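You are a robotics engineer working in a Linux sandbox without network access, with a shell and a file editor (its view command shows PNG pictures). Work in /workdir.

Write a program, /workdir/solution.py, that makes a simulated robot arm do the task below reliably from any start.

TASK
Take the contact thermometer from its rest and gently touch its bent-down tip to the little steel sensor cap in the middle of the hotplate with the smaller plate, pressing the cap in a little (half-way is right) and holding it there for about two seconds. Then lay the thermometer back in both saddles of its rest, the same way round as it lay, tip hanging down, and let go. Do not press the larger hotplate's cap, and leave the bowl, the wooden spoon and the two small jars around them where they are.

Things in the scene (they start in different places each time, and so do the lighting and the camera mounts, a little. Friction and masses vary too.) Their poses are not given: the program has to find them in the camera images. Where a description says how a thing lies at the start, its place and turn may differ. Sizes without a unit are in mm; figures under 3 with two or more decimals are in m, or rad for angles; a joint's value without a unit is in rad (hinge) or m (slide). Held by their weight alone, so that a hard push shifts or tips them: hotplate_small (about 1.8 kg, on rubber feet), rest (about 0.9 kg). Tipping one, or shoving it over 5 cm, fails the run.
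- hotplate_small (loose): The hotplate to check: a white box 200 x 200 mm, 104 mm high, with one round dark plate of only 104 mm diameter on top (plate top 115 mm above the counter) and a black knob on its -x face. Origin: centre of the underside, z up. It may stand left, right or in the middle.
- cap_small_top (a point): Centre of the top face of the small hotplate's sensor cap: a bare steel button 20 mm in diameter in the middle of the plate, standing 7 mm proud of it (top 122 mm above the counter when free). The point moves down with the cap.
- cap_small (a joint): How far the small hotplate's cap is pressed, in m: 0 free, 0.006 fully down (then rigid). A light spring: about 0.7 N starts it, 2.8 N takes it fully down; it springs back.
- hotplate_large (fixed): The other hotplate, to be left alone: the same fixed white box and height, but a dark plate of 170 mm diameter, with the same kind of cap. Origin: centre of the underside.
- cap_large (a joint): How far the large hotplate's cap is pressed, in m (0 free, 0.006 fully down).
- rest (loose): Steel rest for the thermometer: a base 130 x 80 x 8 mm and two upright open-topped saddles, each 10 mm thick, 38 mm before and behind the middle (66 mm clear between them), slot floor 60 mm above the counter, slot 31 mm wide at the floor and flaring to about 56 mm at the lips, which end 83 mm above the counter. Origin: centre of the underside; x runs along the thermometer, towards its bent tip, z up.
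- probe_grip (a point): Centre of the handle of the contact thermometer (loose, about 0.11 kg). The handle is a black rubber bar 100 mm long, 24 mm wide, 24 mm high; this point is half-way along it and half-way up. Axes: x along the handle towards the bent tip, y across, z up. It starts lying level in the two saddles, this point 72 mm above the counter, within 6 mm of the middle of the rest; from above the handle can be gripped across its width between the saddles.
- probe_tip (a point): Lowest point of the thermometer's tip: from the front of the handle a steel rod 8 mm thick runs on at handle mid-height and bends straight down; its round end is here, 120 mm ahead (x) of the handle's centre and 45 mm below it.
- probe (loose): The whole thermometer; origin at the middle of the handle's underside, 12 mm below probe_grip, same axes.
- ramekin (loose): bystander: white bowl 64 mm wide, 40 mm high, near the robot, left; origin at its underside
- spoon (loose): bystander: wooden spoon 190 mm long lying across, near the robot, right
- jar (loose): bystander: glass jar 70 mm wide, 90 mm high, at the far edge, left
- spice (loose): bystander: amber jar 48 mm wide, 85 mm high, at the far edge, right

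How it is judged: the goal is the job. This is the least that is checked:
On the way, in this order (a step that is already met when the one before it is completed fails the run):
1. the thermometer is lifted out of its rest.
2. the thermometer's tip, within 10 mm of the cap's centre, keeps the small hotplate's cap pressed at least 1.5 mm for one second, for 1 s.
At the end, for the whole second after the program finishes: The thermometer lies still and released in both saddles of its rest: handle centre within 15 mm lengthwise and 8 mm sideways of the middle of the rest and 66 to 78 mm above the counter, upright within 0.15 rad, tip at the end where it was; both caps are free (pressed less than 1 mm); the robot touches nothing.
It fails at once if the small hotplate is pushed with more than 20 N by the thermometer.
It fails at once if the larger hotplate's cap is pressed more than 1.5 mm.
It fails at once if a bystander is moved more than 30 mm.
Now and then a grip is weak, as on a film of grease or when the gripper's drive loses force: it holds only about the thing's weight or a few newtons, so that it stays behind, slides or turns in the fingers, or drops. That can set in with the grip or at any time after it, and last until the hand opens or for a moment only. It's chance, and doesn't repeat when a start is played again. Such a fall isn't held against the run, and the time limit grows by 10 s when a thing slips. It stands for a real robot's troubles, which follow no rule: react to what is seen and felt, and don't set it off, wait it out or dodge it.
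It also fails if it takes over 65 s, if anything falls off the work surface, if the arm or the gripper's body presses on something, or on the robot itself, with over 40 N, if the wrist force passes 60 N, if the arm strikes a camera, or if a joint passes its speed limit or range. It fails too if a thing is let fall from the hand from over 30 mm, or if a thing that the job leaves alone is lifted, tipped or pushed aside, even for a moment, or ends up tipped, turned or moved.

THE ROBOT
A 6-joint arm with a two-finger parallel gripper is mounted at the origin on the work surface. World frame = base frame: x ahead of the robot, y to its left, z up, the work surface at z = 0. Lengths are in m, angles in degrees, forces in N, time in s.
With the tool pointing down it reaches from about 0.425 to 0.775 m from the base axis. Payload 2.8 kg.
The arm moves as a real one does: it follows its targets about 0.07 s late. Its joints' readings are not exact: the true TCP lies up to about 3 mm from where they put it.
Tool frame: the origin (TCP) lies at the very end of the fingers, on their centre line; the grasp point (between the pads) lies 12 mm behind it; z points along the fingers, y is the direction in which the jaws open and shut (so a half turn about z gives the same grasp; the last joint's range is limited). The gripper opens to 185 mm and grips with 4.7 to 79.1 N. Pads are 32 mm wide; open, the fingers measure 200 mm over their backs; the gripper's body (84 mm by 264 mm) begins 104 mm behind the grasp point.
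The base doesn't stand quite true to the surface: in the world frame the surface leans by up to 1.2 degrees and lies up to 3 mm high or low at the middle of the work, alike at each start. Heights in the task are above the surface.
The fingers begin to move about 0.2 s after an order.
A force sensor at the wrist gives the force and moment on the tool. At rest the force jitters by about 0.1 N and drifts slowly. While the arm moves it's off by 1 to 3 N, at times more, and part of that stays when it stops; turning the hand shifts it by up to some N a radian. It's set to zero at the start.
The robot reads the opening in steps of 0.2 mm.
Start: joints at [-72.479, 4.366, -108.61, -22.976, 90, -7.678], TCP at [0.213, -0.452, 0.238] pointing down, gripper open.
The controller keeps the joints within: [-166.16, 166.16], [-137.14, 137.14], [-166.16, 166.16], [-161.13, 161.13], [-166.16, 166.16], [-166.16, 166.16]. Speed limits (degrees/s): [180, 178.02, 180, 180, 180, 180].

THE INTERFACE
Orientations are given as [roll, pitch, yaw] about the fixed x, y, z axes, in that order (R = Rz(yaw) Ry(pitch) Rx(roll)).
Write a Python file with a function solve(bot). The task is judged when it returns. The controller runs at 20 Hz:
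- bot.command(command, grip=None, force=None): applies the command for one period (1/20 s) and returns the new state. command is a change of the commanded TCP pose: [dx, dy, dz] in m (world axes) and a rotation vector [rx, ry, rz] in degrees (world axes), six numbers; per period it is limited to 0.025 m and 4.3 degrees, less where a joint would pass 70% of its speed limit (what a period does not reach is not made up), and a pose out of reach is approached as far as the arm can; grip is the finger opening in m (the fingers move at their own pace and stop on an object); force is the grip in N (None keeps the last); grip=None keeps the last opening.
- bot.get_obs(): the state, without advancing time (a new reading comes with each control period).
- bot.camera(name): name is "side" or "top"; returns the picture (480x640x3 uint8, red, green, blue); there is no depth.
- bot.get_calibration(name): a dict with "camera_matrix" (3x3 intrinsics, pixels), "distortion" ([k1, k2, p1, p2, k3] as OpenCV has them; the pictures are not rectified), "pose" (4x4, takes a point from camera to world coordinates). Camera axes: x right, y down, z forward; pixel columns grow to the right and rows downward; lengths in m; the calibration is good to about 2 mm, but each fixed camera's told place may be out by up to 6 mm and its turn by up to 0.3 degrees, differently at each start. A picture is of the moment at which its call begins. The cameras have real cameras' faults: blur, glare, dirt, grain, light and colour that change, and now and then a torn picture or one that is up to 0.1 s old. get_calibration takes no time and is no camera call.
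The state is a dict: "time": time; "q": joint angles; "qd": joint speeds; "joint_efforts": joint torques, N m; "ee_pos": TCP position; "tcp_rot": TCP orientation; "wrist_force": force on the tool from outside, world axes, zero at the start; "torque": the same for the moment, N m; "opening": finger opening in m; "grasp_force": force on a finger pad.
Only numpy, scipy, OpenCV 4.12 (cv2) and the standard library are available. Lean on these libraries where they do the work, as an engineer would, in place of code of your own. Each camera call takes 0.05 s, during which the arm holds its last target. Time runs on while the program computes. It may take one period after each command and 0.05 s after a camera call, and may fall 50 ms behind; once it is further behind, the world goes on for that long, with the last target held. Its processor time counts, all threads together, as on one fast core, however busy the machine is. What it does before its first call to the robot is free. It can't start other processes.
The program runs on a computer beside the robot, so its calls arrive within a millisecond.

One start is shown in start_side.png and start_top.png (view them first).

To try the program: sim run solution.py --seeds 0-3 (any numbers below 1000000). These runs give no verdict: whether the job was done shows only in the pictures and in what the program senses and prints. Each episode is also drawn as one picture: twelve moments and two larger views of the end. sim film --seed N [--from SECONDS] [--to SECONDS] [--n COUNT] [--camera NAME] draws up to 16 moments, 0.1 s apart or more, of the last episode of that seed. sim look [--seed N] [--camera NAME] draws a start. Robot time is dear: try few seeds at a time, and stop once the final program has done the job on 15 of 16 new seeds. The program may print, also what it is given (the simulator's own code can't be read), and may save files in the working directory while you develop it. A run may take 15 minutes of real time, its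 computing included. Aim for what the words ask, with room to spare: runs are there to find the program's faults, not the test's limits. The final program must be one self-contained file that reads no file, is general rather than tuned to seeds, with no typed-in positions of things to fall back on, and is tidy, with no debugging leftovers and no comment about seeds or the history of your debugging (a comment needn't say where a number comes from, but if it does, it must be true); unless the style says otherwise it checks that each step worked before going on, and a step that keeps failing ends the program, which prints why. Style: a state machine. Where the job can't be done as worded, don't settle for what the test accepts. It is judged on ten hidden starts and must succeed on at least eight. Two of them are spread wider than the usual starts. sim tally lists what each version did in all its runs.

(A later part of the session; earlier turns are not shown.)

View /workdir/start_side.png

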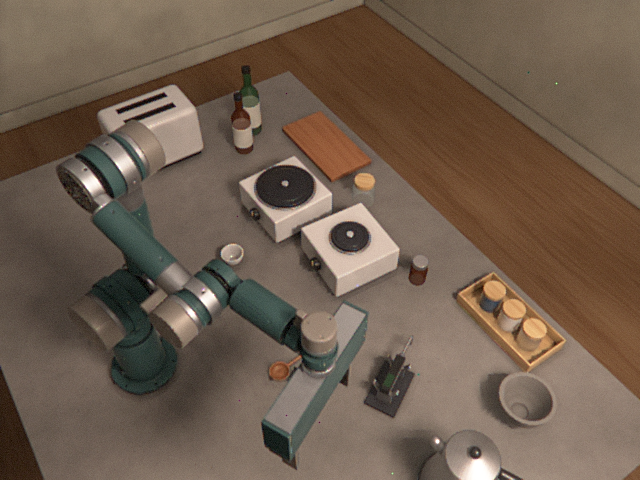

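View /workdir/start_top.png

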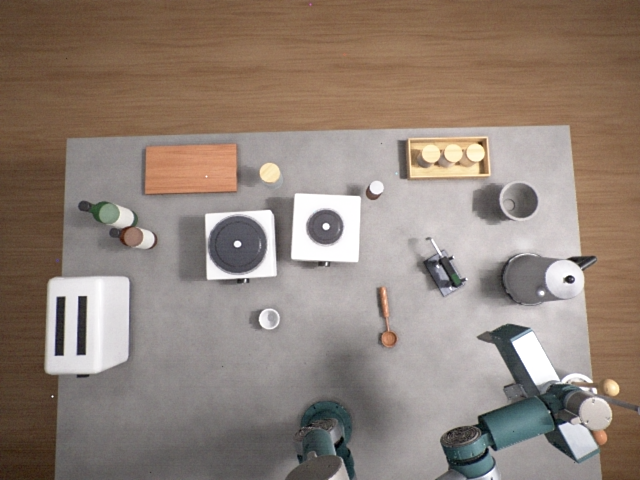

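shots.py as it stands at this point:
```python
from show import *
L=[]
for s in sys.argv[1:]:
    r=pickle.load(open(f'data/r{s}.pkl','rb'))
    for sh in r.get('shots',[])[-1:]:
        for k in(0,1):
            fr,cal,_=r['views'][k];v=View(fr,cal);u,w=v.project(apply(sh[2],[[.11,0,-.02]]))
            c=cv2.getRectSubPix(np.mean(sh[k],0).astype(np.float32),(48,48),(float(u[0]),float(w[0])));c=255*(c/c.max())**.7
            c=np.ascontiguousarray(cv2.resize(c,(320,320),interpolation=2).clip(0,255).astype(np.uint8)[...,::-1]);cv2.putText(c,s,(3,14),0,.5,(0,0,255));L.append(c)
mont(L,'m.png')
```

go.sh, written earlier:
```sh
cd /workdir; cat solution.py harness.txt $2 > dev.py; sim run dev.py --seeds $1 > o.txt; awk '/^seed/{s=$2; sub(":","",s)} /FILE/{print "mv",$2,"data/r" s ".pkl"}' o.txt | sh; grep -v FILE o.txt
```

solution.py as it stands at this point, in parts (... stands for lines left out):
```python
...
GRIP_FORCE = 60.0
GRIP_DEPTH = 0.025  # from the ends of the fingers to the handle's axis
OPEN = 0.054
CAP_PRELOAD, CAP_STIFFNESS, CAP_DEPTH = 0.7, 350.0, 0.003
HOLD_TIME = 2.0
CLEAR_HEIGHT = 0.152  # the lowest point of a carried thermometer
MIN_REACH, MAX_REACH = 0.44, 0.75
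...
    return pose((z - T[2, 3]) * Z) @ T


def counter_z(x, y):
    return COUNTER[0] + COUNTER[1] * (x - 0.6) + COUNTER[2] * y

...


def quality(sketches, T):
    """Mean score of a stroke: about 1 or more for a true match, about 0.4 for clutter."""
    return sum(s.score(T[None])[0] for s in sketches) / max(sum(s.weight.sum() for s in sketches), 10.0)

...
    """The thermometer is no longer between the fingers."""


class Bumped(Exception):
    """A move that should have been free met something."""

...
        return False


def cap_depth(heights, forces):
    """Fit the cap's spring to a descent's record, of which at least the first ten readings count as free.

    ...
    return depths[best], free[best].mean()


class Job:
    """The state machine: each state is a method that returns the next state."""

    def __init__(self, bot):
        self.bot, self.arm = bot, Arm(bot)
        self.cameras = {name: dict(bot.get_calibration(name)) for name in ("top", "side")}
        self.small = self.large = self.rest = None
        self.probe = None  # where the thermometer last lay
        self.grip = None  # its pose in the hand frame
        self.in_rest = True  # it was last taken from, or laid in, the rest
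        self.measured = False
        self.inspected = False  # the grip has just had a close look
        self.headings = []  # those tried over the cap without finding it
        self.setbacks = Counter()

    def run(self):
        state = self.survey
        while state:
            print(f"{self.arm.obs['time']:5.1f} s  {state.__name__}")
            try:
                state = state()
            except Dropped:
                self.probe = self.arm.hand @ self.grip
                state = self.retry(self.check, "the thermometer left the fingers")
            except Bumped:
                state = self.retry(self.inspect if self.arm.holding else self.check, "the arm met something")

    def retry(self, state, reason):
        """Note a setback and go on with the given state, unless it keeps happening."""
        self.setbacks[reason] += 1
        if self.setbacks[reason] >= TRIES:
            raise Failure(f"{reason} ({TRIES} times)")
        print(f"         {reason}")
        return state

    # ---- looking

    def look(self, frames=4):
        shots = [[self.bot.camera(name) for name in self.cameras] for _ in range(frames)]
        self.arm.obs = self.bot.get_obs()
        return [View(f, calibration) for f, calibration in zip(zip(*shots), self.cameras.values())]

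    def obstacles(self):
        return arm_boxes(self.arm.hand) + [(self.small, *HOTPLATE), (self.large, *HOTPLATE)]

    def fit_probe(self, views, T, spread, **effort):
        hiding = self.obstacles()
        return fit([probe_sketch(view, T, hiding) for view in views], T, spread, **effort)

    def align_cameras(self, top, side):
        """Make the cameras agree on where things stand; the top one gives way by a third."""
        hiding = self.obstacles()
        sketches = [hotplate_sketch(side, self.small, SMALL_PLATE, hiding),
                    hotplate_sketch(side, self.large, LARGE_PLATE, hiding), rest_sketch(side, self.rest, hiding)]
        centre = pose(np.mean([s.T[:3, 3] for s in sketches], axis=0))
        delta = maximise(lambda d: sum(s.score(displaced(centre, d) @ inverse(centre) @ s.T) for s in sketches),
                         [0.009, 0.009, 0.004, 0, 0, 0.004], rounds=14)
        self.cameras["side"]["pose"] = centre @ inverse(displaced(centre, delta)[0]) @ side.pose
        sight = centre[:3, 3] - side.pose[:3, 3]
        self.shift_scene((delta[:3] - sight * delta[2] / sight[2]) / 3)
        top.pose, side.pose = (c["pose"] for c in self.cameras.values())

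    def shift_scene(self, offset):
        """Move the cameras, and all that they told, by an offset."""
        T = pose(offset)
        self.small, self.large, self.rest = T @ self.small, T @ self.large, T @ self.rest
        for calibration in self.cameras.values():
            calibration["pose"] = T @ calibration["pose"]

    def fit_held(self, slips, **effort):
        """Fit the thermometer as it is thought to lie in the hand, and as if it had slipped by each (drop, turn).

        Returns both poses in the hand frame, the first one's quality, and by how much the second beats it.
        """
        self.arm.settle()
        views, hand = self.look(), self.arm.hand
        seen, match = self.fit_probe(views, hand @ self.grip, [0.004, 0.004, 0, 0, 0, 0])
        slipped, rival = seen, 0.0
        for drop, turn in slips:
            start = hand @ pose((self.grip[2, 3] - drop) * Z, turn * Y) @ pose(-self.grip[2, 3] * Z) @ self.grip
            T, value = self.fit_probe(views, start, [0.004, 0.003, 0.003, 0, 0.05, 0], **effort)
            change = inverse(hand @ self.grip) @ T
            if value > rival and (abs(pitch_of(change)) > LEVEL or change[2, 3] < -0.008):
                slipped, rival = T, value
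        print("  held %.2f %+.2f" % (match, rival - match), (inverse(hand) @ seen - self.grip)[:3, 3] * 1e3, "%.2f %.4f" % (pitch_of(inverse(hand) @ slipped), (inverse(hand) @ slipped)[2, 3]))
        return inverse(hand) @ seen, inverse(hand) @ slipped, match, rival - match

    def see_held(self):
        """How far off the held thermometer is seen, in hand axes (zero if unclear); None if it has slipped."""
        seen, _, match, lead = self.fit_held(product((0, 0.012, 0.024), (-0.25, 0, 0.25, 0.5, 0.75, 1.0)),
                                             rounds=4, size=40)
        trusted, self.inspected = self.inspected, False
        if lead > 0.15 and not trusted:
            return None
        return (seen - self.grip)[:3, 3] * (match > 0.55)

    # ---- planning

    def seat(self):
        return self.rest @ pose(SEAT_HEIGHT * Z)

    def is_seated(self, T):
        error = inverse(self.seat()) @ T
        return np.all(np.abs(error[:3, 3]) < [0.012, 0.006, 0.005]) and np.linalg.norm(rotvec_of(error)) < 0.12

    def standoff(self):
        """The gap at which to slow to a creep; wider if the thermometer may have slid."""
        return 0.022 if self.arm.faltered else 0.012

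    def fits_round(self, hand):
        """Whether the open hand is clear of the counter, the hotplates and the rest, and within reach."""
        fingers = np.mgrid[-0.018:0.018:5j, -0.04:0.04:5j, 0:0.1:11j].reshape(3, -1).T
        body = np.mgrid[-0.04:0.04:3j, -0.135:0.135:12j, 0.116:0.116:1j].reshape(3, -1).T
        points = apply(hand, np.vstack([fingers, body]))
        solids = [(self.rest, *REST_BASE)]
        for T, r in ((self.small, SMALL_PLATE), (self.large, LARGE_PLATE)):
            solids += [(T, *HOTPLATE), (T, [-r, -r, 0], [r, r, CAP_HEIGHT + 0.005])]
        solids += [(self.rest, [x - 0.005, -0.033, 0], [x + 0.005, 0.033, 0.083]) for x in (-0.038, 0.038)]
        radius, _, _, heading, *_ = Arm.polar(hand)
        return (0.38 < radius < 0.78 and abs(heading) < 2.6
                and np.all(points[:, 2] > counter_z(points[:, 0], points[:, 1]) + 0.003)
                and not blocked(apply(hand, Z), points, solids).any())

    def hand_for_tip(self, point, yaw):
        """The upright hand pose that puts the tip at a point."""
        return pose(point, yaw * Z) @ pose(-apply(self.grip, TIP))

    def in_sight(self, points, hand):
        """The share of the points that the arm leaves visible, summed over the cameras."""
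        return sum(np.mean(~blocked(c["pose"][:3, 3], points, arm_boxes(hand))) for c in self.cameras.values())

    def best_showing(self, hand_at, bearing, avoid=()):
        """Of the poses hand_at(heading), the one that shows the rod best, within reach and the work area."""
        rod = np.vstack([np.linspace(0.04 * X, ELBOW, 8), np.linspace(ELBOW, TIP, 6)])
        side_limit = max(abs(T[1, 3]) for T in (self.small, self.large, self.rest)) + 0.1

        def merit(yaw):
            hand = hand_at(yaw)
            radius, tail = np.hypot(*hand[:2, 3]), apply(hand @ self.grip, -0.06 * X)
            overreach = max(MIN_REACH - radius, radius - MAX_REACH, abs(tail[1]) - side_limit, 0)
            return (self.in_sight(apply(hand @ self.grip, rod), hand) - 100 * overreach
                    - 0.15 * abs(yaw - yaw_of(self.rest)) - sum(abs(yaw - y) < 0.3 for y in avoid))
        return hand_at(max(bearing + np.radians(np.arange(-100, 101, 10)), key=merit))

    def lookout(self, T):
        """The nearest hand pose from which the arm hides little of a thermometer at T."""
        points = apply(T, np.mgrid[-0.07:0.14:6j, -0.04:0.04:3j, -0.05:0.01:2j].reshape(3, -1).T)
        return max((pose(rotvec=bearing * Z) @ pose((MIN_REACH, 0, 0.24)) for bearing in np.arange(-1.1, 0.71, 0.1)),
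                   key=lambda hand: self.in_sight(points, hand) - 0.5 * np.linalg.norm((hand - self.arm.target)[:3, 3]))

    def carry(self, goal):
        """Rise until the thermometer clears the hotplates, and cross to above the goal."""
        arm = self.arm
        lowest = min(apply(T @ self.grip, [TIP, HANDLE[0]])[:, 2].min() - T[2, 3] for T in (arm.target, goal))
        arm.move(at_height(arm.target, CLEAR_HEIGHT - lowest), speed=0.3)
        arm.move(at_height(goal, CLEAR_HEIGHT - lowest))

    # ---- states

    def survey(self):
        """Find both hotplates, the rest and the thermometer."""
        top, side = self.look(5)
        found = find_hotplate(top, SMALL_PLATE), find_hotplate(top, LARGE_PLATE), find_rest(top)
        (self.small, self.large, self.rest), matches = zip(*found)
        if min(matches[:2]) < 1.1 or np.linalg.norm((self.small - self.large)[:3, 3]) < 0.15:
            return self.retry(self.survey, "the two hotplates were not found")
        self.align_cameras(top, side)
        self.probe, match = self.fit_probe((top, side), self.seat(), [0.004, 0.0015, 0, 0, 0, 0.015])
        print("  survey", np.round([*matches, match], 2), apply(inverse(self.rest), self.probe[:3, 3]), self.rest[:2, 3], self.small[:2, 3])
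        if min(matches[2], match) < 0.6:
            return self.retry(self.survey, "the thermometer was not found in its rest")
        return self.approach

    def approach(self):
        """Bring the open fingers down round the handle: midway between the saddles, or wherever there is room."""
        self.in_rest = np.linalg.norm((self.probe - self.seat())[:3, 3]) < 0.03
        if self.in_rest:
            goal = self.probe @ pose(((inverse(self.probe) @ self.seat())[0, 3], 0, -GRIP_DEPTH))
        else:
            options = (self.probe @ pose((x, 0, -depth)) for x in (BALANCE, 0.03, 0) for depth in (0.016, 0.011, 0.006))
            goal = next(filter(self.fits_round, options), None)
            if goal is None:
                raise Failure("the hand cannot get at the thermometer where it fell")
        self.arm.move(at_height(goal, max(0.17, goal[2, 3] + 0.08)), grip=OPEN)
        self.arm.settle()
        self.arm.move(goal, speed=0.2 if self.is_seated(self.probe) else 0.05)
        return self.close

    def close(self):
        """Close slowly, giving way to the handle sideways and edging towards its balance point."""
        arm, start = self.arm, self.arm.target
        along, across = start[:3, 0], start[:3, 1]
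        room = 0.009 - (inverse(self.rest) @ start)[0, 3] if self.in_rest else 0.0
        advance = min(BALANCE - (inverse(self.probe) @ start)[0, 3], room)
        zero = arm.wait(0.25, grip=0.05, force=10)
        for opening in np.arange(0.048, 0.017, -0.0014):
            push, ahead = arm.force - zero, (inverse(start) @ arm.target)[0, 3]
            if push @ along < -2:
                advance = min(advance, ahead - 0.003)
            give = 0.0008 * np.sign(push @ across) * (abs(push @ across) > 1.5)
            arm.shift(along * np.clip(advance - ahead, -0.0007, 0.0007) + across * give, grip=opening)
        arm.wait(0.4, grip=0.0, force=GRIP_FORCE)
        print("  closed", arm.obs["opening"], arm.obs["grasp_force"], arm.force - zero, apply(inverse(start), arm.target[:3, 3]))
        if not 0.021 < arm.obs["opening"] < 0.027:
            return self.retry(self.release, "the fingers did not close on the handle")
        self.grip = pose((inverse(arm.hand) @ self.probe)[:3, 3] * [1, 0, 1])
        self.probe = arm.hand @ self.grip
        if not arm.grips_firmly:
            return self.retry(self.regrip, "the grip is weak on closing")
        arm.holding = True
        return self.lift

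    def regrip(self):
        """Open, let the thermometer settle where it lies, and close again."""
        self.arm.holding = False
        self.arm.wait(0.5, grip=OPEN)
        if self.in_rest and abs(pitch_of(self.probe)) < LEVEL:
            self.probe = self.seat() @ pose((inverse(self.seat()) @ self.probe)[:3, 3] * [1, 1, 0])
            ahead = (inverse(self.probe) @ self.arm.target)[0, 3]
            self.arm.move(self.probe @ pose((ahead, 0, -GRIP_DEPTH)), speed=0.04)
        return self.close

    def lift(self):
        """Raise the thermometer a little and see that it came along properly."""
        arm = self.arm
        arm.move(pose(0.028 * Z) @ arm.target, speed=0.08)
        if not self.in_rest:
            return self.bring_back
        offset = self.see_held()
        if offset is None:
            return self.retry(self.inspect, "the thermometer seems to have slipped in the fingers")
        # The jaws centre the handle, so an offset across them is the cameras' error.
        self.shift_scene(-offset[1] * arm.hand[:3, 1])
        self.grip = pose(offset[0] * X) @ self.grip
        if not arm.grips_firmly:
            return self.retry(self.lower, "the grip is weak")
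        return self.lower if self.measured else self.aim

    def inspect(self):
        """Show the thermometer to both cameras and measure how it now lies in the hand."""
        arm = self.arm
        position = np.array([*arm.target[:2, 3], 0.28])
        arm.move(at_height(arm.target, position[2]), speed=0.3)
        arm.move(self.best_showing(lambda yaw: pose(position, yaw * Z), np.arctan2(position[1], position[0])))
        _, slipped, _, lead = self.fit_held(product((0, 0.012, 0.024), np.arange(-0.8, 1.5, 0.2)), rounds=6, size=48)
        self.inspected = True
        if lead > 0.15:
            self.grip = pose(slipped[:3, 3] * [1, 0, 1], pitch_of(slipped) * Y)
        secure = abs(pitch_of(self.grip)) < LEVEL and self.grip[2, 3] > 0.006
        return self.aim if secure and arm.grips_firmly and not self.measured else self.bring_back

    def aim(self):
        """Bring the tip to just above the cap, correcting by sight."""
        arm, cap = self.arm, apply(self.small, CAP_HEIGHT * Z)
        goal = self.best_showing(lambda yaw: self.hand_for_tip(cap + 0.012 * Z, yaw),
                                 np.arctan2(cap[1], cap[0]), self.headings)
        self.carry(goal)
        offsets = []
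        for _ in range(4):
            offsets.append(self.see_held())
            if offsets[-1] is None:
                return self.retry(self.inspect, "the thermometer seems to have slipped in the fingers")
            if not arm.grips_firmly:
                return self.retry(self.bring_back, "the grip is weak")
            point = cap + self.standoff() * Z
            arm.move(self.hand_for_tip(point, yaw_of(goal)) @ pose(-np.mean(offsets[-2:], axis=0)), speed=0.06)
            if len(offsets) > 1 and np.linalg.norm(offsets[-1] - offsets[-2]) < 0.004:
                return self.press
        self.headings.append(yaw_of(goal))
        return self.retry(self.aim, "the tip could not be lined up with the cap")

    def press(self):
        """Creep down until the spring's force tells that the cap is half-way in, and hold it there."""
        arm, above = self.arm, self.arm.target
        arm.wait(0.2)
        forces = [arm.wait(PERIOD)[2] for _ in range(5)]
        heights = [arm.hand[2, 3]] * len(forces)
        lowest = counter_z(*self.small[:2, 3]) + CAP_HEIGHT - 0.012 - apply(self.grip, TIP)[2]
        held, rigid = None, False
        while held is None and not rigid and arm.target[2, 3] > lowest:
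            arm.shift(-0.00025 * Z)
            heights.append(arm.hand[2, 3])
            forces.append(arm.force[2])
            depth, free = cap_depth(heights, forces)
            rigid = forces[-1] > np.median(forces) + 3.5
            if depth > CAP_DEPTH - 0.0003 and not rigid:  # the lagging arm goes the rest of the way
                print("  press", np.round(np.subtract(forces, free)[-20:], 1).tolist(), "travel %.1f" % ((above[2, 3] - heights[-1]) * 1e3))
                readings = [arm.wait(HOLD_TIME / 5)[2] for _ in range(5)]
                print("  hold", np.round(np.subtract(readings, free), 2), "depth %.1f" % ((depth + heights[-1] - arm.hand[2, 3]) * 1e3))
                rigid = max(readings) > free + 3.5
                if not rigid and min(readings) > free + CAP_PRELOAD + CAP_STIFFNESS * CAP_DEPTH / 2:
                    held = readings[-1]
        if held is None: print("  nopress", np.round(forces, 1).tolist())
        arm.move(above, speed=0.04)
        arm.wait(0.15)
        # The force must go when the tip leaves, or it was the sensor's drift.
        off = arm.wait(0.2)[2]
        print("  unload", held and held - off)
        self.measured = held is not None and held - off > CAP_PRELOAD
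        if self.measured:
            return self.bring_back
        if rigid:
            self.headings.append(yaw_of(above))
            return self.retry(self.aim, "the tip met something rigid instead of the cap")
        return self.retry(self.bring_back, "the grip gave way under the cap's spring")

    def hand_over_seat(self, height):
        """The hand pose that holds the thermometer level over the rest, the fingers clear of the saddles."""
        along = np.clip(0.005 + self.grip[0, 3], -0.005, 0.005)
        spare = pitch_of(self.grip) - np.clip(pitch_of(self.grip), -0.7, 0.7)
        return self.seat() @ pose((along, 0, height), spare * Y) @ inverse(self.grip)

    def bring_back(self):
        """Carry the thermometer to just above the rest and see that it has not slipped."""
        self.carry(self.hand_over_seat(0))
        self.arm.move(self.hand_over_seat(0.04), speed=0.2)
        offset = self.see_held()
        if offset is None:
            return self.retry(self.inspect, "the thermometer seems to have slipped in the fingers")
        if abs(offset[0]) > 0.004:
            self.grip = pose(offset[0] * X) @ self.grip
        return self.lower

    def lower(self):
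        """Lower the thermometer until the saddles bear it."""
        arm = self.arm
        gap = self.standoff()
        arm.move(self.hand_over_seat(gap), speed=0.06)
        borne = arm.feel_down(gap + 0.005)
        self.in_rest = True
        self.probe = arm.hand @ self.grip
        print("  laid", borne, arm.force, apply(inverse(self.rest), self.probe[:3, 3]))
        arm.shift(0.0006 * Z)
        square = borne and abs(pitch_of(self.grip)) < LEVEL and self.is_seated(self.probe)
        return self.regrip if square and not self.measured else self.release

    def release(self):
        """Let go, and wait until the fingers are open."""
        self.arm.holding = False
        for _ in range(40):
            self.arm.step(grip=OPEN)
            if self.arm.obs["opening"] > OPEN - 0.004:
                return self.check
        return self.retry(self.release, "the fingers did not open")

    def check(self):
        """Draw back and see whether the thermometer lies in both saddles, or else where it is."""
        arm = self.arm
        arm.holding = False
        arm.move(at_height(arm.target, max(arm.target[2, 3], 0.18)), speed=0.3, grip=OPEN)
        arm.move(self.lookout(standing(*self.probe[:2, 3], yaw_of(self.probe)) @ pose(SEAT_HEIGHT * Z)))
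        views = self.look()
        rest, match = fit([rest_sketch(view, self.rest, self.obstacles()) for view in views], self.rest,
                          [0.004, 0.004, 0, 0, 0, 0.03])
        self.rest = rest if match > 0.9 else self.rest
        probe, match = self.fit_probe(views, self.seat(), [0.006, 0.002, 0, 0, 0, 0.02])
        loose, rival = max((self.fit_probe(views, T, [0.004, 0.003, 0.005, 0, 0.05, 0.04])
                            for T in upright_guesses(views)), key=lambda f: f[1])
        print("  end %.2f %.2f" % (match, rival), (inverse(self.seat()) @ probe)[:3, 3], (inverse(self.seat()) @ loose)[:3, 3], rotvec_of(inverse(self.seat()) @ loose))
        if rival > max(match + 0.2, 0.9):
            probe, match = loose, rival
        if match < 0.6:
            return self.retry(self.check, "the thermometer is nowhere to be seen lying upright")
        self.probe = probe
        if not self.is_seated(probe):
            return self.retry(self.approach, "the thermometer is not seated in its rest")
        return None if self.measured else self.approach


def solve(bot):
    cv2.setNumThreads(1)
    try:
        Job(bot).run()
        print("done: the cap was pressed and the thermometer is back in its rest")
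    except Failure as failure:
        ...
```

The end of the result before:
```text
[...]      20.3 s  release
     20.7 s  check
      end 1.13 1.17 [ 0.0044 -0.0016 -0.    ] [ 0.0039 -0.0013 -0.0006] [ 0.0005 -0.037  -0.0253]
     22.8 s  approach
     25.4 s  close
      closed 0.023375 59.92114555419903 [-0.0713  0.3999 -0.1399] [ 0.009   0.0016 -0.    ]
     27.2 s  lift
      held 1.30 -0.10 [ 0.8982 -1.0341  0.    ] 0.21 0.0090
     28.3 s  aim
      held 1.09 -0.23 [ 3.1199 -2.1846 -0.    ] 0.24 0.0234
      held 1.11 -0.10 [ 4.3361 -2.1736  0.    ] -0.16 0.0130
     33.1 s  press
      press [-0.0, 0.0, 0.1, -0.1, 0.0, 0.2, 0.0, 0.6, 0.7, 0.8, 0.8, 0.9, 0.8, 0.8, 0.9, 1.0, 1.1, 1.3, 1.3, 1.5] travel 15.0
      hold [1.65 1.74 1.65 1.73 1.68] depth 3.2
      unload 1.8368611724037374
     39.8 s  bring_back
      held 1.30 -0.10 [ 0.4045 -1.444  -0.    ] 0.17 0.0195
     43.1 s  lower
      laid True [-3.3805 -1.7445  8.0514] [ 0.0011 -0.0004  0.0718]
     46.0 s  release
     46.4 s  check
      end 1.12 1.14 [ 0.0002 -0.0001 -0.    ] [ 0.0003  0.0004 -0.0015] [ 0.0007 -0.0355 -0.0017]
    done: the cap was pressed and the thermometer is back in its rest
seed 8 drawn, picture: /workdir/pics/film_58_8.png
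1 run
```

```bash
cd /workdir; python3 - <<'E'
s=open('solution.py').read()
def rep(a,b):
    global s
    assert a in s,a
    s=s.replace(a,b,1)
def between(a,b,new):
    global s
    i=s.index(a);j=s.index(b,i);s=s[:i]+new+s[j:]
rep("CAP_PRELOAD, CAP_STIFFNESS, CAP_DEPTH = 0.7, 350.0, 0.003\n","CAP_PRELOAD, CAP_HALF_WAY, CAP_RIGID = 0.7, 1.75, 3.5  # N\nFELT_STIFFNESS = 270.0  # N/m: the cap's spring in series with the give of the grip\n")
between("def cap_depth(","class Job:",'''def spring_force(heights, forces):
    """Fit the cap's spring to a descent's record, of which at least the first ten readings count as free.

    Returns the force now on the cap and the sensor's free reading.
    """
    heights, forces = np.array(heights[-50:]), np.array(forces[-50:])
    depths = np.arange(0, np.clip(heights[:10].min() - heights[-1], 0.0001, 0.006), 0.0001)
    pressed = depths[:, None] - (heights - heights[-1])
    spring = np.where(pressed > 0, CAP_PRELOAD + FELT_STIFFNESS * pressed, 0)
    best = (forces - spring).var(axis=1).argmin()
    return spring[best, -1], (forces - spring[best]).mean()


''')
i=s.index("class Job:")
s=s[:i]+'''class Job:
    """The state machine: each state is a method that returns the next state, or None when all is done.

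    survey > approach > close > lift > aim > press > bring_back > lower > release > check.
    A weak or slipped grip leads through inspect, lower and regrip; a drop leads through check and approach.
    """

    def __init__(self, bot):
        self.bot, self.arm = bot, Arm(bot)
        self.cameras = {name: dict(bot.get_calibration(name)) for name in ("top", "side")}
        self.small = self.large = self.rest = None
        self.probe = None  # where the thermometer last lay
        self.in_rest = True  # whether that was in the rest
        self.grip = None  # its pose in the hand frame
        self.finger_place = 0.0  # where along the rest the fingers are known to clear the saddles
        self.alarm = self.false_alarm = 0.0  # leads of a slipped pose: the latest, and the largest proved wrong
        self.bad_headings = []  # those tried over the cap in vain
        self.measured = False
        self.setbacks = Counter()

    def run(self):
        state = self.survey
        while state:
            print(f"{self.arm.obs['time']:5.1f} s  {state.__name__}")
            try:
                state = state()
            except Dropped:
                self.probe = self.arm.hand @ self.grip
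                state = self.retry(self.check, "the thermometer left the fingers")
            except Bumped:
                state = self.retry(self.inspect if self.arm.holding else self.check, "the arm met something")

    def retry(self, state, reason):
        """Note a setback and go on with the given state, unless it keeps happening."""
        self.setbacks[reason] += 1
        if self.setbacks[reason] >= TRIES:
            raise Failure(f"{reason} ({TRIES} times)")
        print(f"         {reason}")
        return state

    # ---- looking

    def look(self, frames=4):
        """Views from the top and the side camera."""
        shots = [[self.bot.camera(name) for name in self.cameras] for _ in range(frames)]
        self.arm.obs = self.bot.get_obs()
        return [View(f, calibration) for f, calibration in zip(zip(*shots), self.cameras.values())]

    def obstacles(self):
        return arm_boxes(self.arm.hand) + [(self.small, *HOTPLATE), (self.large, *HOTPLATE)]

    def fit_probe(self, views, T, spread, **effort):
        hiding = self.obstacles()
        return fit([probe_sketch(view, T, hiding) for view in views], T, spread, **effort)

    def align_cameras(self, top, side):
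        """Make the cameras agree on where things stand; the top one gives way by a third."""
        hiding = self.obstacles()
        sketches = [hotplate_sketch(side, self.small, SMALL_PLATE, hiding),
                    hotplate_sketch(side, self.large, LARGE_PLATE, hiding), rest_sketch(side, self.rest, hiding)]
        centre = pose(np.mean([s.T[:3, 3] for s in sketches], axis=0))
        delta = maximise(lambda d: sum(s.score(displaced(centre, d) @ inverse(centre) @ s.T) for s in sketches),
                         [0.011, 0.011, 0.004, 0, 0, 0.004], rounds=14, size=240)
        self.cameras["side"]["pose"] = centre @ inverse(displaced(centre, delta)[0]) @ side.pose
        sight = centre[:3, 3] - side.pose[:3, 3]
        self.shift_scene((delta[:3] - sight * delta[2] / sight[2]) / 3)
        top.pose, side.pose = (c["pose"] for c in self.cameras.values())

    def shift_scene(self, offset):
        """Move the cameras, and all that they told, by an offset."""
        T = pose(offset)
        self.small, self.large, self.rest = T @ self.small, T @ self.large, T @ self.rest
        for calibration in self.cameras.values():
            calibration["pose"] = T @ calibration["pose"]

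    def fit_held(self, turns, **effort):
        """Fit the thermometer as it is thought to lie in the hand, and as if it had slid down or turned.

        Returns both poses in the hand frame, the first one's quality, and the second one's lead over it.
        """
        self.arm.settle()
        views, hand = self.look(), self.arm.hand
        seen, match = self.fit_probe(views, hand @ self.grip, [0.005, 0.005, 0, 0, 0, 0], size=160)
        slipped, rival = seen, 0.0
        for drop, turn in product((0, 0.012, 0.024), turns):
            start = hand @ pose((self.grip[2, 3] - drop) * Z, turn * Y) @ pose(-self.grip[2, 3] * Z) @ self.grip
            T, value = self.fit_probe(views, start, [0.004, 0.003, 0.003, 0, 0.05, 0], **effort)
            change = inverse(hand @ self.grip) @ T
            if value > rival and (abs(pitch_of(change)) > LEVEL or change[2, 3] < -0.008):
                slipped, rival = T, value
        return inverse(hand) @ seen, inverse(hand) @ slipped, match, rival - match

    def see_held(self):
        """How far from its supposed place the held thermometer is seen, in hand axes; None if unclear."""
        seen, _, match, self.alarm = self.fit_held((-0.25, 0, 0.25, 0.5, 0.75, 1.0), rounds=4, size=40)
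        if self.alarm > max(0.15 if self.arm.faltered else 0.25, self.false_alarm + 0.1):
            raise Slipped
        return (seen - self.grip)[:3, 3] if match > 0.6 else None

    # ---- planning

    def seat(self):
        return self.rest @ pose(SEAT_HEIGHT * Z)

    def is_seated(self, T):
        error = inverse(self.seat()) @ T
        return np.all(np.abs(error[:3, 3]) < [0.012, 0.006, 0.005]) and np.linalg.norm(rotvec_of(error)) < 0.12

    def standoff(self):
        """The gap at which to slow to a creep; wider if the thermometer may have slid."""
        return 0.022 if self.arm.faltered else 0.012

    def hand_for_tip(self, point, yaw):
        """The upright hand pose that puts the tip at a point."""
        return pose(point, yaw * Z) @ pose(-apply(self.grip, TIP))

    def hand_over_seat(self, height):
        """The hand pose that holds the thermometer level over the rest, the fingers clear of the saddles."""
        along = np.clip(self.finger_place - 0.002 + self.grip[0, 3], -0.005, 0.003)
        left_over = pitch_of(self.grip) - np.clip(pitch_of(self.grip), -0.7, 0.7)
        return self.seat() @ pose((along, 0, height), left_over * Y) @ inverse(self.grip)

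    def has_room(self, hand):
        """Whether the open hand is within reach and clear of the counter, the hotplates and the rest."""
        points = apply(hand, np.vstack([grid((-0.018, 0.018, 5), (-0.04, 0.04, 5), (0, 0.1, 11)),
                                        grid((-0.04, 0.04, 3), (-0.135, 0.135, 12), (0.116, 0.116, 1))]))
        solids = [(self.rest, *REST_BASE), (self.rest, [-0.043, -0.033, 0], [0.043, 0.033, 0.083])]
        for T, r in ((self.small, SMALL_PLATE), (self.large, LARGE_PLATE)):
            solids += [(T, *HOTPLATE), (T, [-r, -r, 0], [r, r, CAP_HEIGHT + 0.005])]
        radius, _, _, heading, *_ = Arm.polar(hand)
        return (0.4 < radius < 0.775 and abs(heading) < 2.6 and not blocked(apply(hand, Z), points, solids).any()
                and np.all(points[:, 2] > counter_z(points[:, 0], points[:, 1]) + 0.003))

    def in_sight(self, points, hand):
        """The share of the points that the arm leaves visible, summed over the cameras."""
        return sum(np.mean(~blocked(c["pose"][:3, 3], points, arm_boxes(hand))) for c in self.cameras.values())

    def best_showing(self, hand_at, point, avoid=()):
        """Of the poses hand_at(yaw) near a point, the one that shows the rod best, within reach and the work area."""
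        rod = np.vstack([np.linspace(0.04 * X, ELBOW, 8), np.linspace(ELBOW, TIP, 6)])
        side_limit = max(abs(T[1, 3]) for T in (self.small, self.large, self.rest)) + 0.1

        def merit(yaw):
            hand = hand_at(yaw)
            radius, tail = np.hypot(*hand[:2, 3]), apply(hand @ self.grip, -0.06 * X)
            overreach = max(MIN_REACH - radius, radius - MAX_REACH, abs(tail[1]) - side_limit, 0)
            return (self.in_sight(apply(hand @ self.grip, rod), hand) - 100 * overreach
                    - 0.15 * abs(yaw - yaw_of(self.rest)) - sum(abs(yaw - y) < 0.3 for y in avoid))
        return hand_at(max(np.arctan2(point[1], point[0]) + np.radians(np.arange(-100, 101, 10)), key=merit))

    def lookout(self, T):
        """The nearest hand pose from which the arm hides little of a thermometer at T."""
        points = apply(T, grid((-0.07, 0.14, 6), (-0.04, 0.04, 3), (-0.05, 0.01, 2)))
        options = (pose(rotvec=bearing * Z) @ pose((MIN_REACH, 0, 0.24)) for bearing in np.arange(-1.1, 0.71, 0.1))
        return max(options, key=lambda hand: self.in_sight(points, hand)
                   - 0.5 * np.linalg.norm((hand - self.arm.target)[:3, 3]))

    def carry(self, goal):
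        """Rise until the thermometer and the fingers clear the hotplates, and cross to above the goal."""
        arm = self.arm
        hanging = np.vstack([apply(self.grip, [TIP, HANDLE[0]]), np.zeros(3)])
        height = CLEAR_HEIGHT - min((hanging @ T[2, :3]).min() for T in (arm.target, goal))
        arm.move(at_height(arm.target, height), speed=0.3)
        arm.move(at_height(goal, height))

    # ---- states

    def survey(self):
        """Find both hotplates, the rest and the thermometer."""
        top, side = self.look(5)
        found = find_hotplate(top, SMALL_PLATE), find_hotplate(top, LARGE_PLATE), find_rest(top)
        (self.small, self.large, self.rest), matches = zip(*found)
        if min(matches[:2]) < 1.1 or np.linalg.norm((self.small - self.large)[:3, 3]) < 0.15:
            return self.retry(self.survey, "the two hotplates were not found")
        self.align_cameras(top, side)
        self.probe, match = self.fit_probe((top, side), self.seat(), [0.004, 0.0015, 0, 0, 0, 0.015])
        if min(matches[2], match) < 0.6:
            return self.retry(self.survey, "the thermometer was not found in its rest")
        return self.approach

    def approach(self):
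        """Bring the open fingers down round the handle: midway between the saddles, or wherever there is room."""
        arm = self.arm
        self.in_rest = np.linalg.norm((self.probe - self.seat())[:3, 3]) < 0.03
        if self.in_rest:
            goal = self.probe @ pose(((inverse(self.probe) @ self.seat())[0, 3], 0, -GRIP_DEPTH))
        else:
            options = (self.probe @ pose((x, 0, -depth)) for x in (BALANCE, 0.03, 0) for depth in (0.016, 0.011, 0.006))
            goal = next(filter(self.has_room, options), None)
            if goal is None:
                raise Failure("the hand cannot get at the thermometer where it fell")
        arm.move(at_height(goal, max(0.17, goal[2, 3] + 0.06)), grip=OPEN)
        arm.settle()
        if self.is_seated(self.probe):
            arm.move(goal, speed=0.2)
        else:
            arm.move(goal @ pose(0.045 * Z), speed=0.25)
            arm.move(goal, speed=0.04)
        return self.close

    def close(self):
        """Close slowly, giving way to the handle sideways and edging towards its balance point."""
        arm, start = self.arm, self.arm.target
        along, across = start[:3, 0], start[:3, 1]
        room = 0.009 - (inverse(self.rest) @ start)[0, 3] if self.in_rest else 0.0
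        advance = min(BALANCE - (inverse(self.probe) @ start)[0, 3], room)
        zero = arm.wait(0.25, grip=0.05, force=10)
        for opening in np.arange(0.048, 0.017, -0.0014):
            push, ahead = arm.force - zero, (inverse(start) @ arm.target)[0, 3]
            if push @ along < -2:
                advance = min(advance, ahead - 0.003)
            give = 0.0008 * np.sign(push @ across) * (abs(push @ across) > 1.5)
            arm.shift(along * np.clip(advance - ahead, -0.0007, 0.0007) + across * give, grip=opening)
        arm.wait(0.4, grip=0.0, force=GRIP_FORCE)
        if not 0.021 < arm.obs["opening"] < 0.027:
            return self.retry(self.release, "the fingers did not close on the handle")
        self.grip = pose((inverse(arm.hand) @ self.probe)[:3, 3] * [1, 0, 1])
        self.probe = arm.hand @ self.grip
        if self.in_rest:
            self.finger_place = (inverse(self.rest) @ arm.hand)[0, 3]
        if not arm.grips_firmly:
            return self.retry(self.regrip, "the grip is weak on closing")
        arm.holding = True
        return self.lift

    def regrip(self):
        """Open, let the thermometer settle where it lies, and close again."""
        arm = self.arm
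        arm.holding = False
        arm.wait(0.5, grip=OPEN)
        if self.is_seated(self.probe):
            self.probe = self.seat() @ pose((inverse(self.seat()) @ self.probe)[:3, 3] * [1, 1, 0])
            ahead = (inverse(self.probe) @ arm.target)[0, 3]
            arm.move(self.probe @ pose((ahead, 0, -GRIP_DEPTH)), speed=0.04)
        return self.close

    def lift(self):
        """Raise the thermometer just clear of the saddles and see that it came along."""
        arm = self.arm
        arm.move(pose(0.028 * Z) @ arm.target, speed=0.08)
        if not self.in_rest:
            return self.bring_back if self.measured else self.aim
        if not arm.grips_firmly:
            return self.retry(self.lower, "the grip went weak")
        offset = self.see_held()
        if offset is not None:
            # The jaws centre the handle, so an offset across them is the cameras' error.
            self.shift_scene(-offset[1] * arm.hand[:3, 1])
        if not arm.grips_firmly:
            return self.retry(self.lower, "the grip went weak")
        return self.lower if self.measured else self.aim

    def inspect(self):
        """Show the thermometer to both cameras and measure how it now lies in the hand."""
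        arm = self.arm
        point = np.array([*arm.target[:2, 3], 0.26])
        arm.move(at_height(arm.target, point[2]), speed=0.3)
        arm.move(self.best_showing(lambda yaw: pose(point, yaw * Z), point))
        _, slipped, _, lead = self.fit_held(np.arange(-0.8, 1.5, 0.2), rounds=6, size=48)
        if lead > 0.15:
            self.grip = pose(slipped[:3, 3] * [1, 0, 1], pitch_of(slipped) * Y)
        else:
            self.false_alarm = max(self.false_alarm, self.alarm)
        secure = abs(pitch_of(self.grip)) < LEVEL and self.grip[2, 3] > 0.006 and arm.grips_firmly
        return self.aim if secure and not self.measured else self.bring_back

    def aim(self):
        """Bring the tip to just above the cap, correcting by sight until two looks agree."""
        arm, cap = self.arm, apply(self.small, CAP_HEIGHT * Z)
        goal = self.best_showing(lambda yaw: self.hand_for_tip(cap + 0.012 * Z, yaw), cap, self.bad_headings)
        self.carry(goal)
        offsets = []
        for _ in range(4):
            if not arm.grips_firmly:
                return self.retry(self.bring_back, "the grip went weak")
            offset = self.see_held()
            if offset is not None:
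                offsets.append(offset)
            correction = np.mean(offsets[-2:], axis=0) if offsets else np.zeros(3)
            arm.move(self.hand_for_tip(cap + self.standoff() * Z, yaw_of(goal)) @ pose(-correction), speed=0.06)
            if len(offsets) > 1 and np.linalg.norm(offsets[-1] - offsets[-2]) < 0.004:
                return self.press
        self.bad_headings.append(yaw_of(goal))
        return self.retry(self.aim, "the tip could not be lined up with the cap")

    def press(self):
        """Creep down until the spring's force tells that the cap is half-way in, and hold it there."""
        arm, above = self.arm, self.arm.target
        lowest = apply(self.small, CAP_HEIGHT * Z)[2] - 0.013 - apply(self.grip, TIP)[2]
        arm.wait(0.2)
        forces = [arm.wait(PERIOD)[2] for _ in range(5)]
        heights = [arm.hand[2, 3]] * len(forces)
        held, rigid = None, False
        while held is None and not rigid and arm.target[2, 3] > lowest:
            arm.shift(-0.00025 * Z)
            heights.append(arm.hand[2, 3])
            forces.append(arm.force[2])
            load, free = spring_force(heights, forces)
            rigid = forces[-1] > np.median(forces) + CAP_RIGID
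            if load > CAP_HALF_WAY - 0.12 and not rigid:  # the lagging arm goes the rest of the way
                loads = np.array([arm.wait(HOLD_TIME / 5)[2] for _ in range(5)]) - free
                print(f"         held the cap with {loads.min():.2f} to {loads.max():.2f} N")
                rigid = loads.max() > CAP_RIGID
                if loads.min() > CAP_HALF_WAY - 0.45 and not rigid:
                    held = free + loads[-1]
        arm.move(above, speed=0.04)
        arm.wait(0.15)
        # The force must go when the tip leaves, or else it was the sensor's drift.
        self.measured = held is not None and held - arm.wait(0.2)[2] > CAP_PRELOAD
        if self.measured:
            return self.bring_back
        if rigid:
            self.bad_headings.append(yaw_of(above))
            return self.retry(self.aim, "the tip met something rigid instead of the cap")
        return self.retry(self.bring_back, "the cap's spring was not felt to hold")

    def bring_back(self):
        """Carry the thermometer to just above the rest and see that it has not slipped."""
        self.carry(self.hand_over_seat(0))
        self.arm.move(self.hand_over_seat(0.045), speed=0.2)
        self.see_held()
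        return self.lower

    def lower(self):
        """Lower the thermometer until the saddles bear it."""
        arm, gap = self.arm, self.standoff()
        arm.move(self.hand_over_seat(gap), speed=0.06)
        borne = arm.feel_down(gap + 0.005)
        self.probe, self.in_rest = arm.hand @ self.grip, True
        arm.shift(0.0006 * Z)
        square = borne and abs(pitch_of(self.grip)) < LEVEL and self.is_seated(self.probe)
        return self.regrip if square and not self.measured else self.release

    def release(self):
        """Let go, and wait until the fingers are open."""
        self.arm.holding = False
        for _ in range(20):
            self.arm.step(grip=OPEN)
            if self.arm.obs["opening"] > OPEN - 0.004:
                return self.check
        return self.retry(self.release, "the fingers did not open")

    def check(self):
        """Draw back and see whether the thermometer lies in both saddles, or else where it is."""
        arm = self.arm
        arm.move(at_height(arm.target, max(arm.target[2, 3], 0.18)), speed=0.3, grip=OPEN)
        arm.move(self.lookout(standing(*self.probe[:2, 3], yaw_of(self.probe)) @ pose(SEAT_HEIGHT * Z)))
        views = self.look()
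        rest, match = fit([rest_sketch(view, self.rest, self.obstacles()) for view in views], self.rest,
                          [0.004, 0.004, 0, 0, 0, 0.03])
        if match > 0.9:
            self.rest = rest
        probe, match = self.fit_probe(views, self.seat(), [0.006, 0.002, 0, 0, 0, 0.02])
        loose, rival = max((self.fit_probe(views, T, [0.004, 0.003, 0.005, 0, 0.05, 0.04])
                            for T in upright_guesses(views)), key=lambda f: f[1])
        if rival > max(match + 0.2, 0.9):
            probe, match = loose, rival
        if match < 0.6:
            return self.retry(self.check, "the thermometer is not to be seen lying upright, as a grasp needs it")
        self.probe = probe
        if not self.is_seated(probe):
            return self.retry(self.approach, "the thermometer is not seated in its rest")
        return None if self.measured else self.approach


def solve(bot):
    cv2.setNumThreads(1)
    try:
        Job(bot).run()
        print("done: the cap was pressed and the thermometer is back in its rest")
    except Failure as failure:
        print(f"giving up: {failure}")
'''
rep('''            except Bumped:
''','''            except Slipped:
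                state = self.retry(self.inspect, "the thermometer seems to have slipped in the fingers")
            except Bumped:
''')
rep('''class Bumped(''','''class Slipped(Exception):
    """The thermometer seems to have slid or turned between the fingers."""


class Bumped(''')
rep('''def counter_z(''','''def grid(*axes):
    """The points of a regular grid, given (from, to, count) for each axis."""
    return np.array(list(product(*(np.linspace(*axis) for axis in axes))))


def counter_z(''')
rep("TRIES = 4","TRIES = 5")
rep("about 1 or more for a true match, about 0.4 for clutter.","about 1 or more for a true match, up to about 0.6 for clutter.")
open('solution.py','w').write(s)
E
cat >> harness.txt <<'E'
_fh=Job.fit_held
def _fit_held(self,*a,**k):
    r=_fh(self,*a,**k);print("    held %.2f %+.2f"%r[2:],((r[0]-self.grip)[:2,3]*1e3).round(1),"alt %.2f %.3f"%(pitch_of(r[1]),r[1][2,3]));return r
Job.fit_held=_fit_held
def _wrap(n,f):
    g=getattr(Job,n)
    def w(self):
        r=g(self);f(self);return r
    w.__name__=n;setattr(Job,n,w)
_wrap('survey',lambda s:print('    rest',s.rest[:2,3],'%.0f'%np.degrees(yaw_of(s.rest)),'small',s.small[:2,3]))
_wrap('check',lambda s:print('    end %.2f'%_rec['fits'][-5][2][1],((inverse(s.seat())@s.probe)[:3,3]*1e3).round(1)))
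_wrap('lower',lambda s:print('    laid',((inverse(s.seat())@s.probe)[:3,3]*1e3).round(1)))
E
cat > brief.py <<'E'
import re
for b in open('/workdir/o.txt').read().split('seed ')[1:]:
    if 'drawn' in b.split('\n')[0]:continue
    L=[l.strip() for l in b.split('\n') if l.strip() and 'FILE' not in l and 'printed' not in l]
    print('SEED',L[0],L[1].split(': ',2)[-1]);print('   ',' | '.join(re.sub(r'^([\d.]+) s\s+',r'\1 ',l) for l in L[2:]))
E
bash go.sh 100-107 shot.txt >/dev/null; python3 brief.py; python3 shots.py $(seq 100 107)
```

View /workdir/m.png

```text
SEED 100: ran (32.2 s, 2.05 s of it while the program computed) 7.69, 'joint_speed': 0.38}
    0.0 survey | rest [0.5295 0.3211] -13 small [ 0.4743 -0.3738] | 0.5 approach | 5.7 close | 7.5 lift | held 1.19 +0.06 [ 2.3 -7.9] alt -0.11 0.007 | 8.6 aim | held 0.94 -0.13 [4.1 2.3] alt 0.01 0.016 | held 0.99 -0.24 [4.4 2.8] alt 0.17 0.022 | 14.1 press | held the cap with 1.65 to 1.76 N | 20.8 bring_back | held 1.36 +0.04 [2.  0.2] alt -0.04 0.016 | 24.7 lower | laid [-1.5 -0.4 -0. ] | 27.8 release | 28.2 check | end 1.26 [-0.9  2.6  0. ] | done: the cap was pressed and the thermometer is back in its rest
SEED 101: ran (28.03 s, 2.08 s of it while the program computed) 12.43, 'joint_speed': 0.41}
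    0.0 survey | rest [0.4545 0.0076] -27 small [0.567  0.2099] | 0.5 approach | 4.3 close | 6.1 lift | held 1.91 -0.33 [ 0.6 -0.3] alt -0.01 0.015 | 7.2 aim | held 1.55 -0.25 [-0.6 -1.4] alt -0.14 0.011 | held 1.40 -0.27 [-0.3 -1.9] alt -0.16 0.009 | 11.2 press | held the cap with 1.89 to 1.99 N | 18.0 bring_back | held 1.93 -0.33 [-0.2 -0.1] alt -0.03 0.014 | 20.5 lower | laid [ 3.5 -0.4 -0.1] | 23.6 release | 24.0 check | end 1.52 [ 3.6 -0.6  0. ] | done: the cap was pressed and the thermometer is back in its rest
SEED 102: ran (31.53 s, 2.43 s of it while the program computed) 8.62, 'joint_speed': 0.45}
    0.0 survey | rest [0.5196 0.0351] -8 small [0.5447 0.3219] | 0.5 approach | 4.4 close | 6.2 lift | held 1.56 +0.33 [-0.6  0.7] alt 0.20 0.016 | the thermometer seems to have slipped in the fingers | 7.3 inspect | held 1.33 -0.11 [-0.9  1.6] alt -0.08 0.016 | 10.3 aim | held 0.94 +0.05 [-1.4 -0.1] alt -0.09 0.008 | held 0.96 +0.04 [-1.1 -0.1] alt -0.06 0.015 | 14.7 press | held the cap with 1.80 to 1.94 N | 21.4 bring_back | held 1.85 +0.01 [0.4 0.7] alt 0.19 0.016 | 24.1 lower | laid [-1.9 -0.7 -0. ] | 27.1 release | 27.5 check | end 1.49 [-1.6  0.2  0. ] | done: the cap was pressed and the thermometer is back in its rest
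SEED 103: ran (31.39 s, 1.99 s of it while the program computed) 4.03, 'joint_speed': 0.34}
    0.0 survey | rest [0.6036 0.2571] 14 small [ 0.5907 -0.3111] | 0.5 approach | 5.6 close | 7.4 lift | held 0.83 -0.14 [ 2.7 13.2] alt -0.33 0.007 | 8.5 aim | held 0.87 +0.02 [3.  0.2] alt -0.19 0.017 | held 0.89 +0.03 [3.5 0.1] alt 0.01 0.014 | 13.7 press | held the cap with 1.65 to 1.74 N | 20.4 bring_back | held 0.89 +0.15 [ 1.3 -0.5] alt -0.02 0.015 | 24.1 lower | laid [ 3.1 -0.5  0.8] | 27.1 release | 27.5 check | end 0.91 [ 5.1 -4.3  0. ] | done: the cap was pressed and the thermometer is back in its rest
SEED 104: ran (29.14 s, 2.04 s of it while the program computed) 9.83, 'joint_speed': 0.32}
    0.0 survey | rest [0.471  0.3208] 2 small [0.6448 0.1261] | 0.5 approach | 5.5 close | 7.3 lift | held 1.19 +0.09 [-1.1  1. ] alt -0.13 0.011 | 8.4 aim | held 0.98 -0.01 [ 4.  -6.6] alt -0.13 0.016 | held 1.07 -0.05 [ 4.3 -6.7] alt -0.08 0.014 | 12.5 press | held the cap with 1.49 to 1.58 N | 19.2 bring_back | held 1.22 -0.04 [-0.6 -1.4] alt 0.01 0.012 | 21.8 lower | laid [-5.  -0.3 -0. ] | 24.8 release | 25.2 check | end 1.25 [-5.2 -1.1  0. ] | done: the cap was pressed and the thermometer is back in its rest
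SEED 105: ran (30.04 s, 2.09 s of it while the program computed) 9.19, 'joint_speed': 0.44}
    0.0 survey | rest [ 0.5206 -0.2145] 13 small [0.4595 0.2395] | 0.5 approach | 4.0 close | 5.8 lift | held 1.30 -0.29 [0.5 6.2] alt 0.44 0.031 | 6.9 aim | held 1.10 -0.00 [-0.2  1.3] alt -0.12 0.015 | held 1.13 -0.06 [0.3 1.5] alt -0.18 0.016 | 12.0 press | held the cap with 1.84 to 1.93 N | 18.9 bring_back | held 1.19 -0.24 [1.  0.1] alt 0.13 0.013 | 22.4 lower | laid [-4.2 -0.6 -0. ] | 25.5 release | 25.9 check | end 1.25 [-3.9 -2.2  0. ] | done: the cap was pressed and the thermometer is back in its rest
SEED 106: ran (31.13 s, 1.98 s of it while the program computed) 8.95, 'joint_speed': 0.39}
    0.0 survey | rest [0.5872 0.2995] -23 small [ 0.6171 -0.3545] | 0.5 approach | 5.7 close | 7.5 lift | held 0.94 +0.10 [ 1. -4.] alt -0.04 0.012 | 8.6 aim | held 0.91 +0.11 [-4.6 -0.1] alt 0.05 0.016 | held 0.76 +0.04 [-6.   0.4] alt -0.05 0.009 | 13.5 press | held the cap with 1.77 to 1.84 N | 20.2 bring_back | held 0.89 +0.21 [-1.4 -0.4] alt -0.06 0.013 | 23.5 lower | laid [-4.5 -0.4 -0. ] | 26.6 release | 27.0 check | end 1.31 [-3.9 -1.8  0. ] | done: the cap was pressed and the thermometer is back in its rest
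SEED 107: ran (29.7 s, 1.9 s of it while the program computed) 7.98, 'joint_speed': 0.39}
    0.0 survey | rest [ 0.585  -0.0328] -16 small [ 0.5427 -0.2529] | 0.5 approach | 4.4 close | 6.2 lift | held 1.41 +0.18 [ 0.8 -2.6] alt 0.17 0.016 | 7.3 aim | held 0.94 -0.06 [-0.7 -1.4] alt -0.16 0.016 | held 1.06 -0.09 [ 0.8 -2.3] alt -0.20 0.014 | 12.1 press | held the cap with 1.78 to 1.88 N | 19.1 bring_back | held 1.51 +0.11 [ 1.4 -0. ] alt 0.17 0.016 | 22.4 lower | laid [-4.6 -0.6 -0.1] | 25.4 release | 25.9 check | end 1.18 [-4.8 -0.9  0. ] | done: the cap was pressed and the thermometer is back in its rest
```

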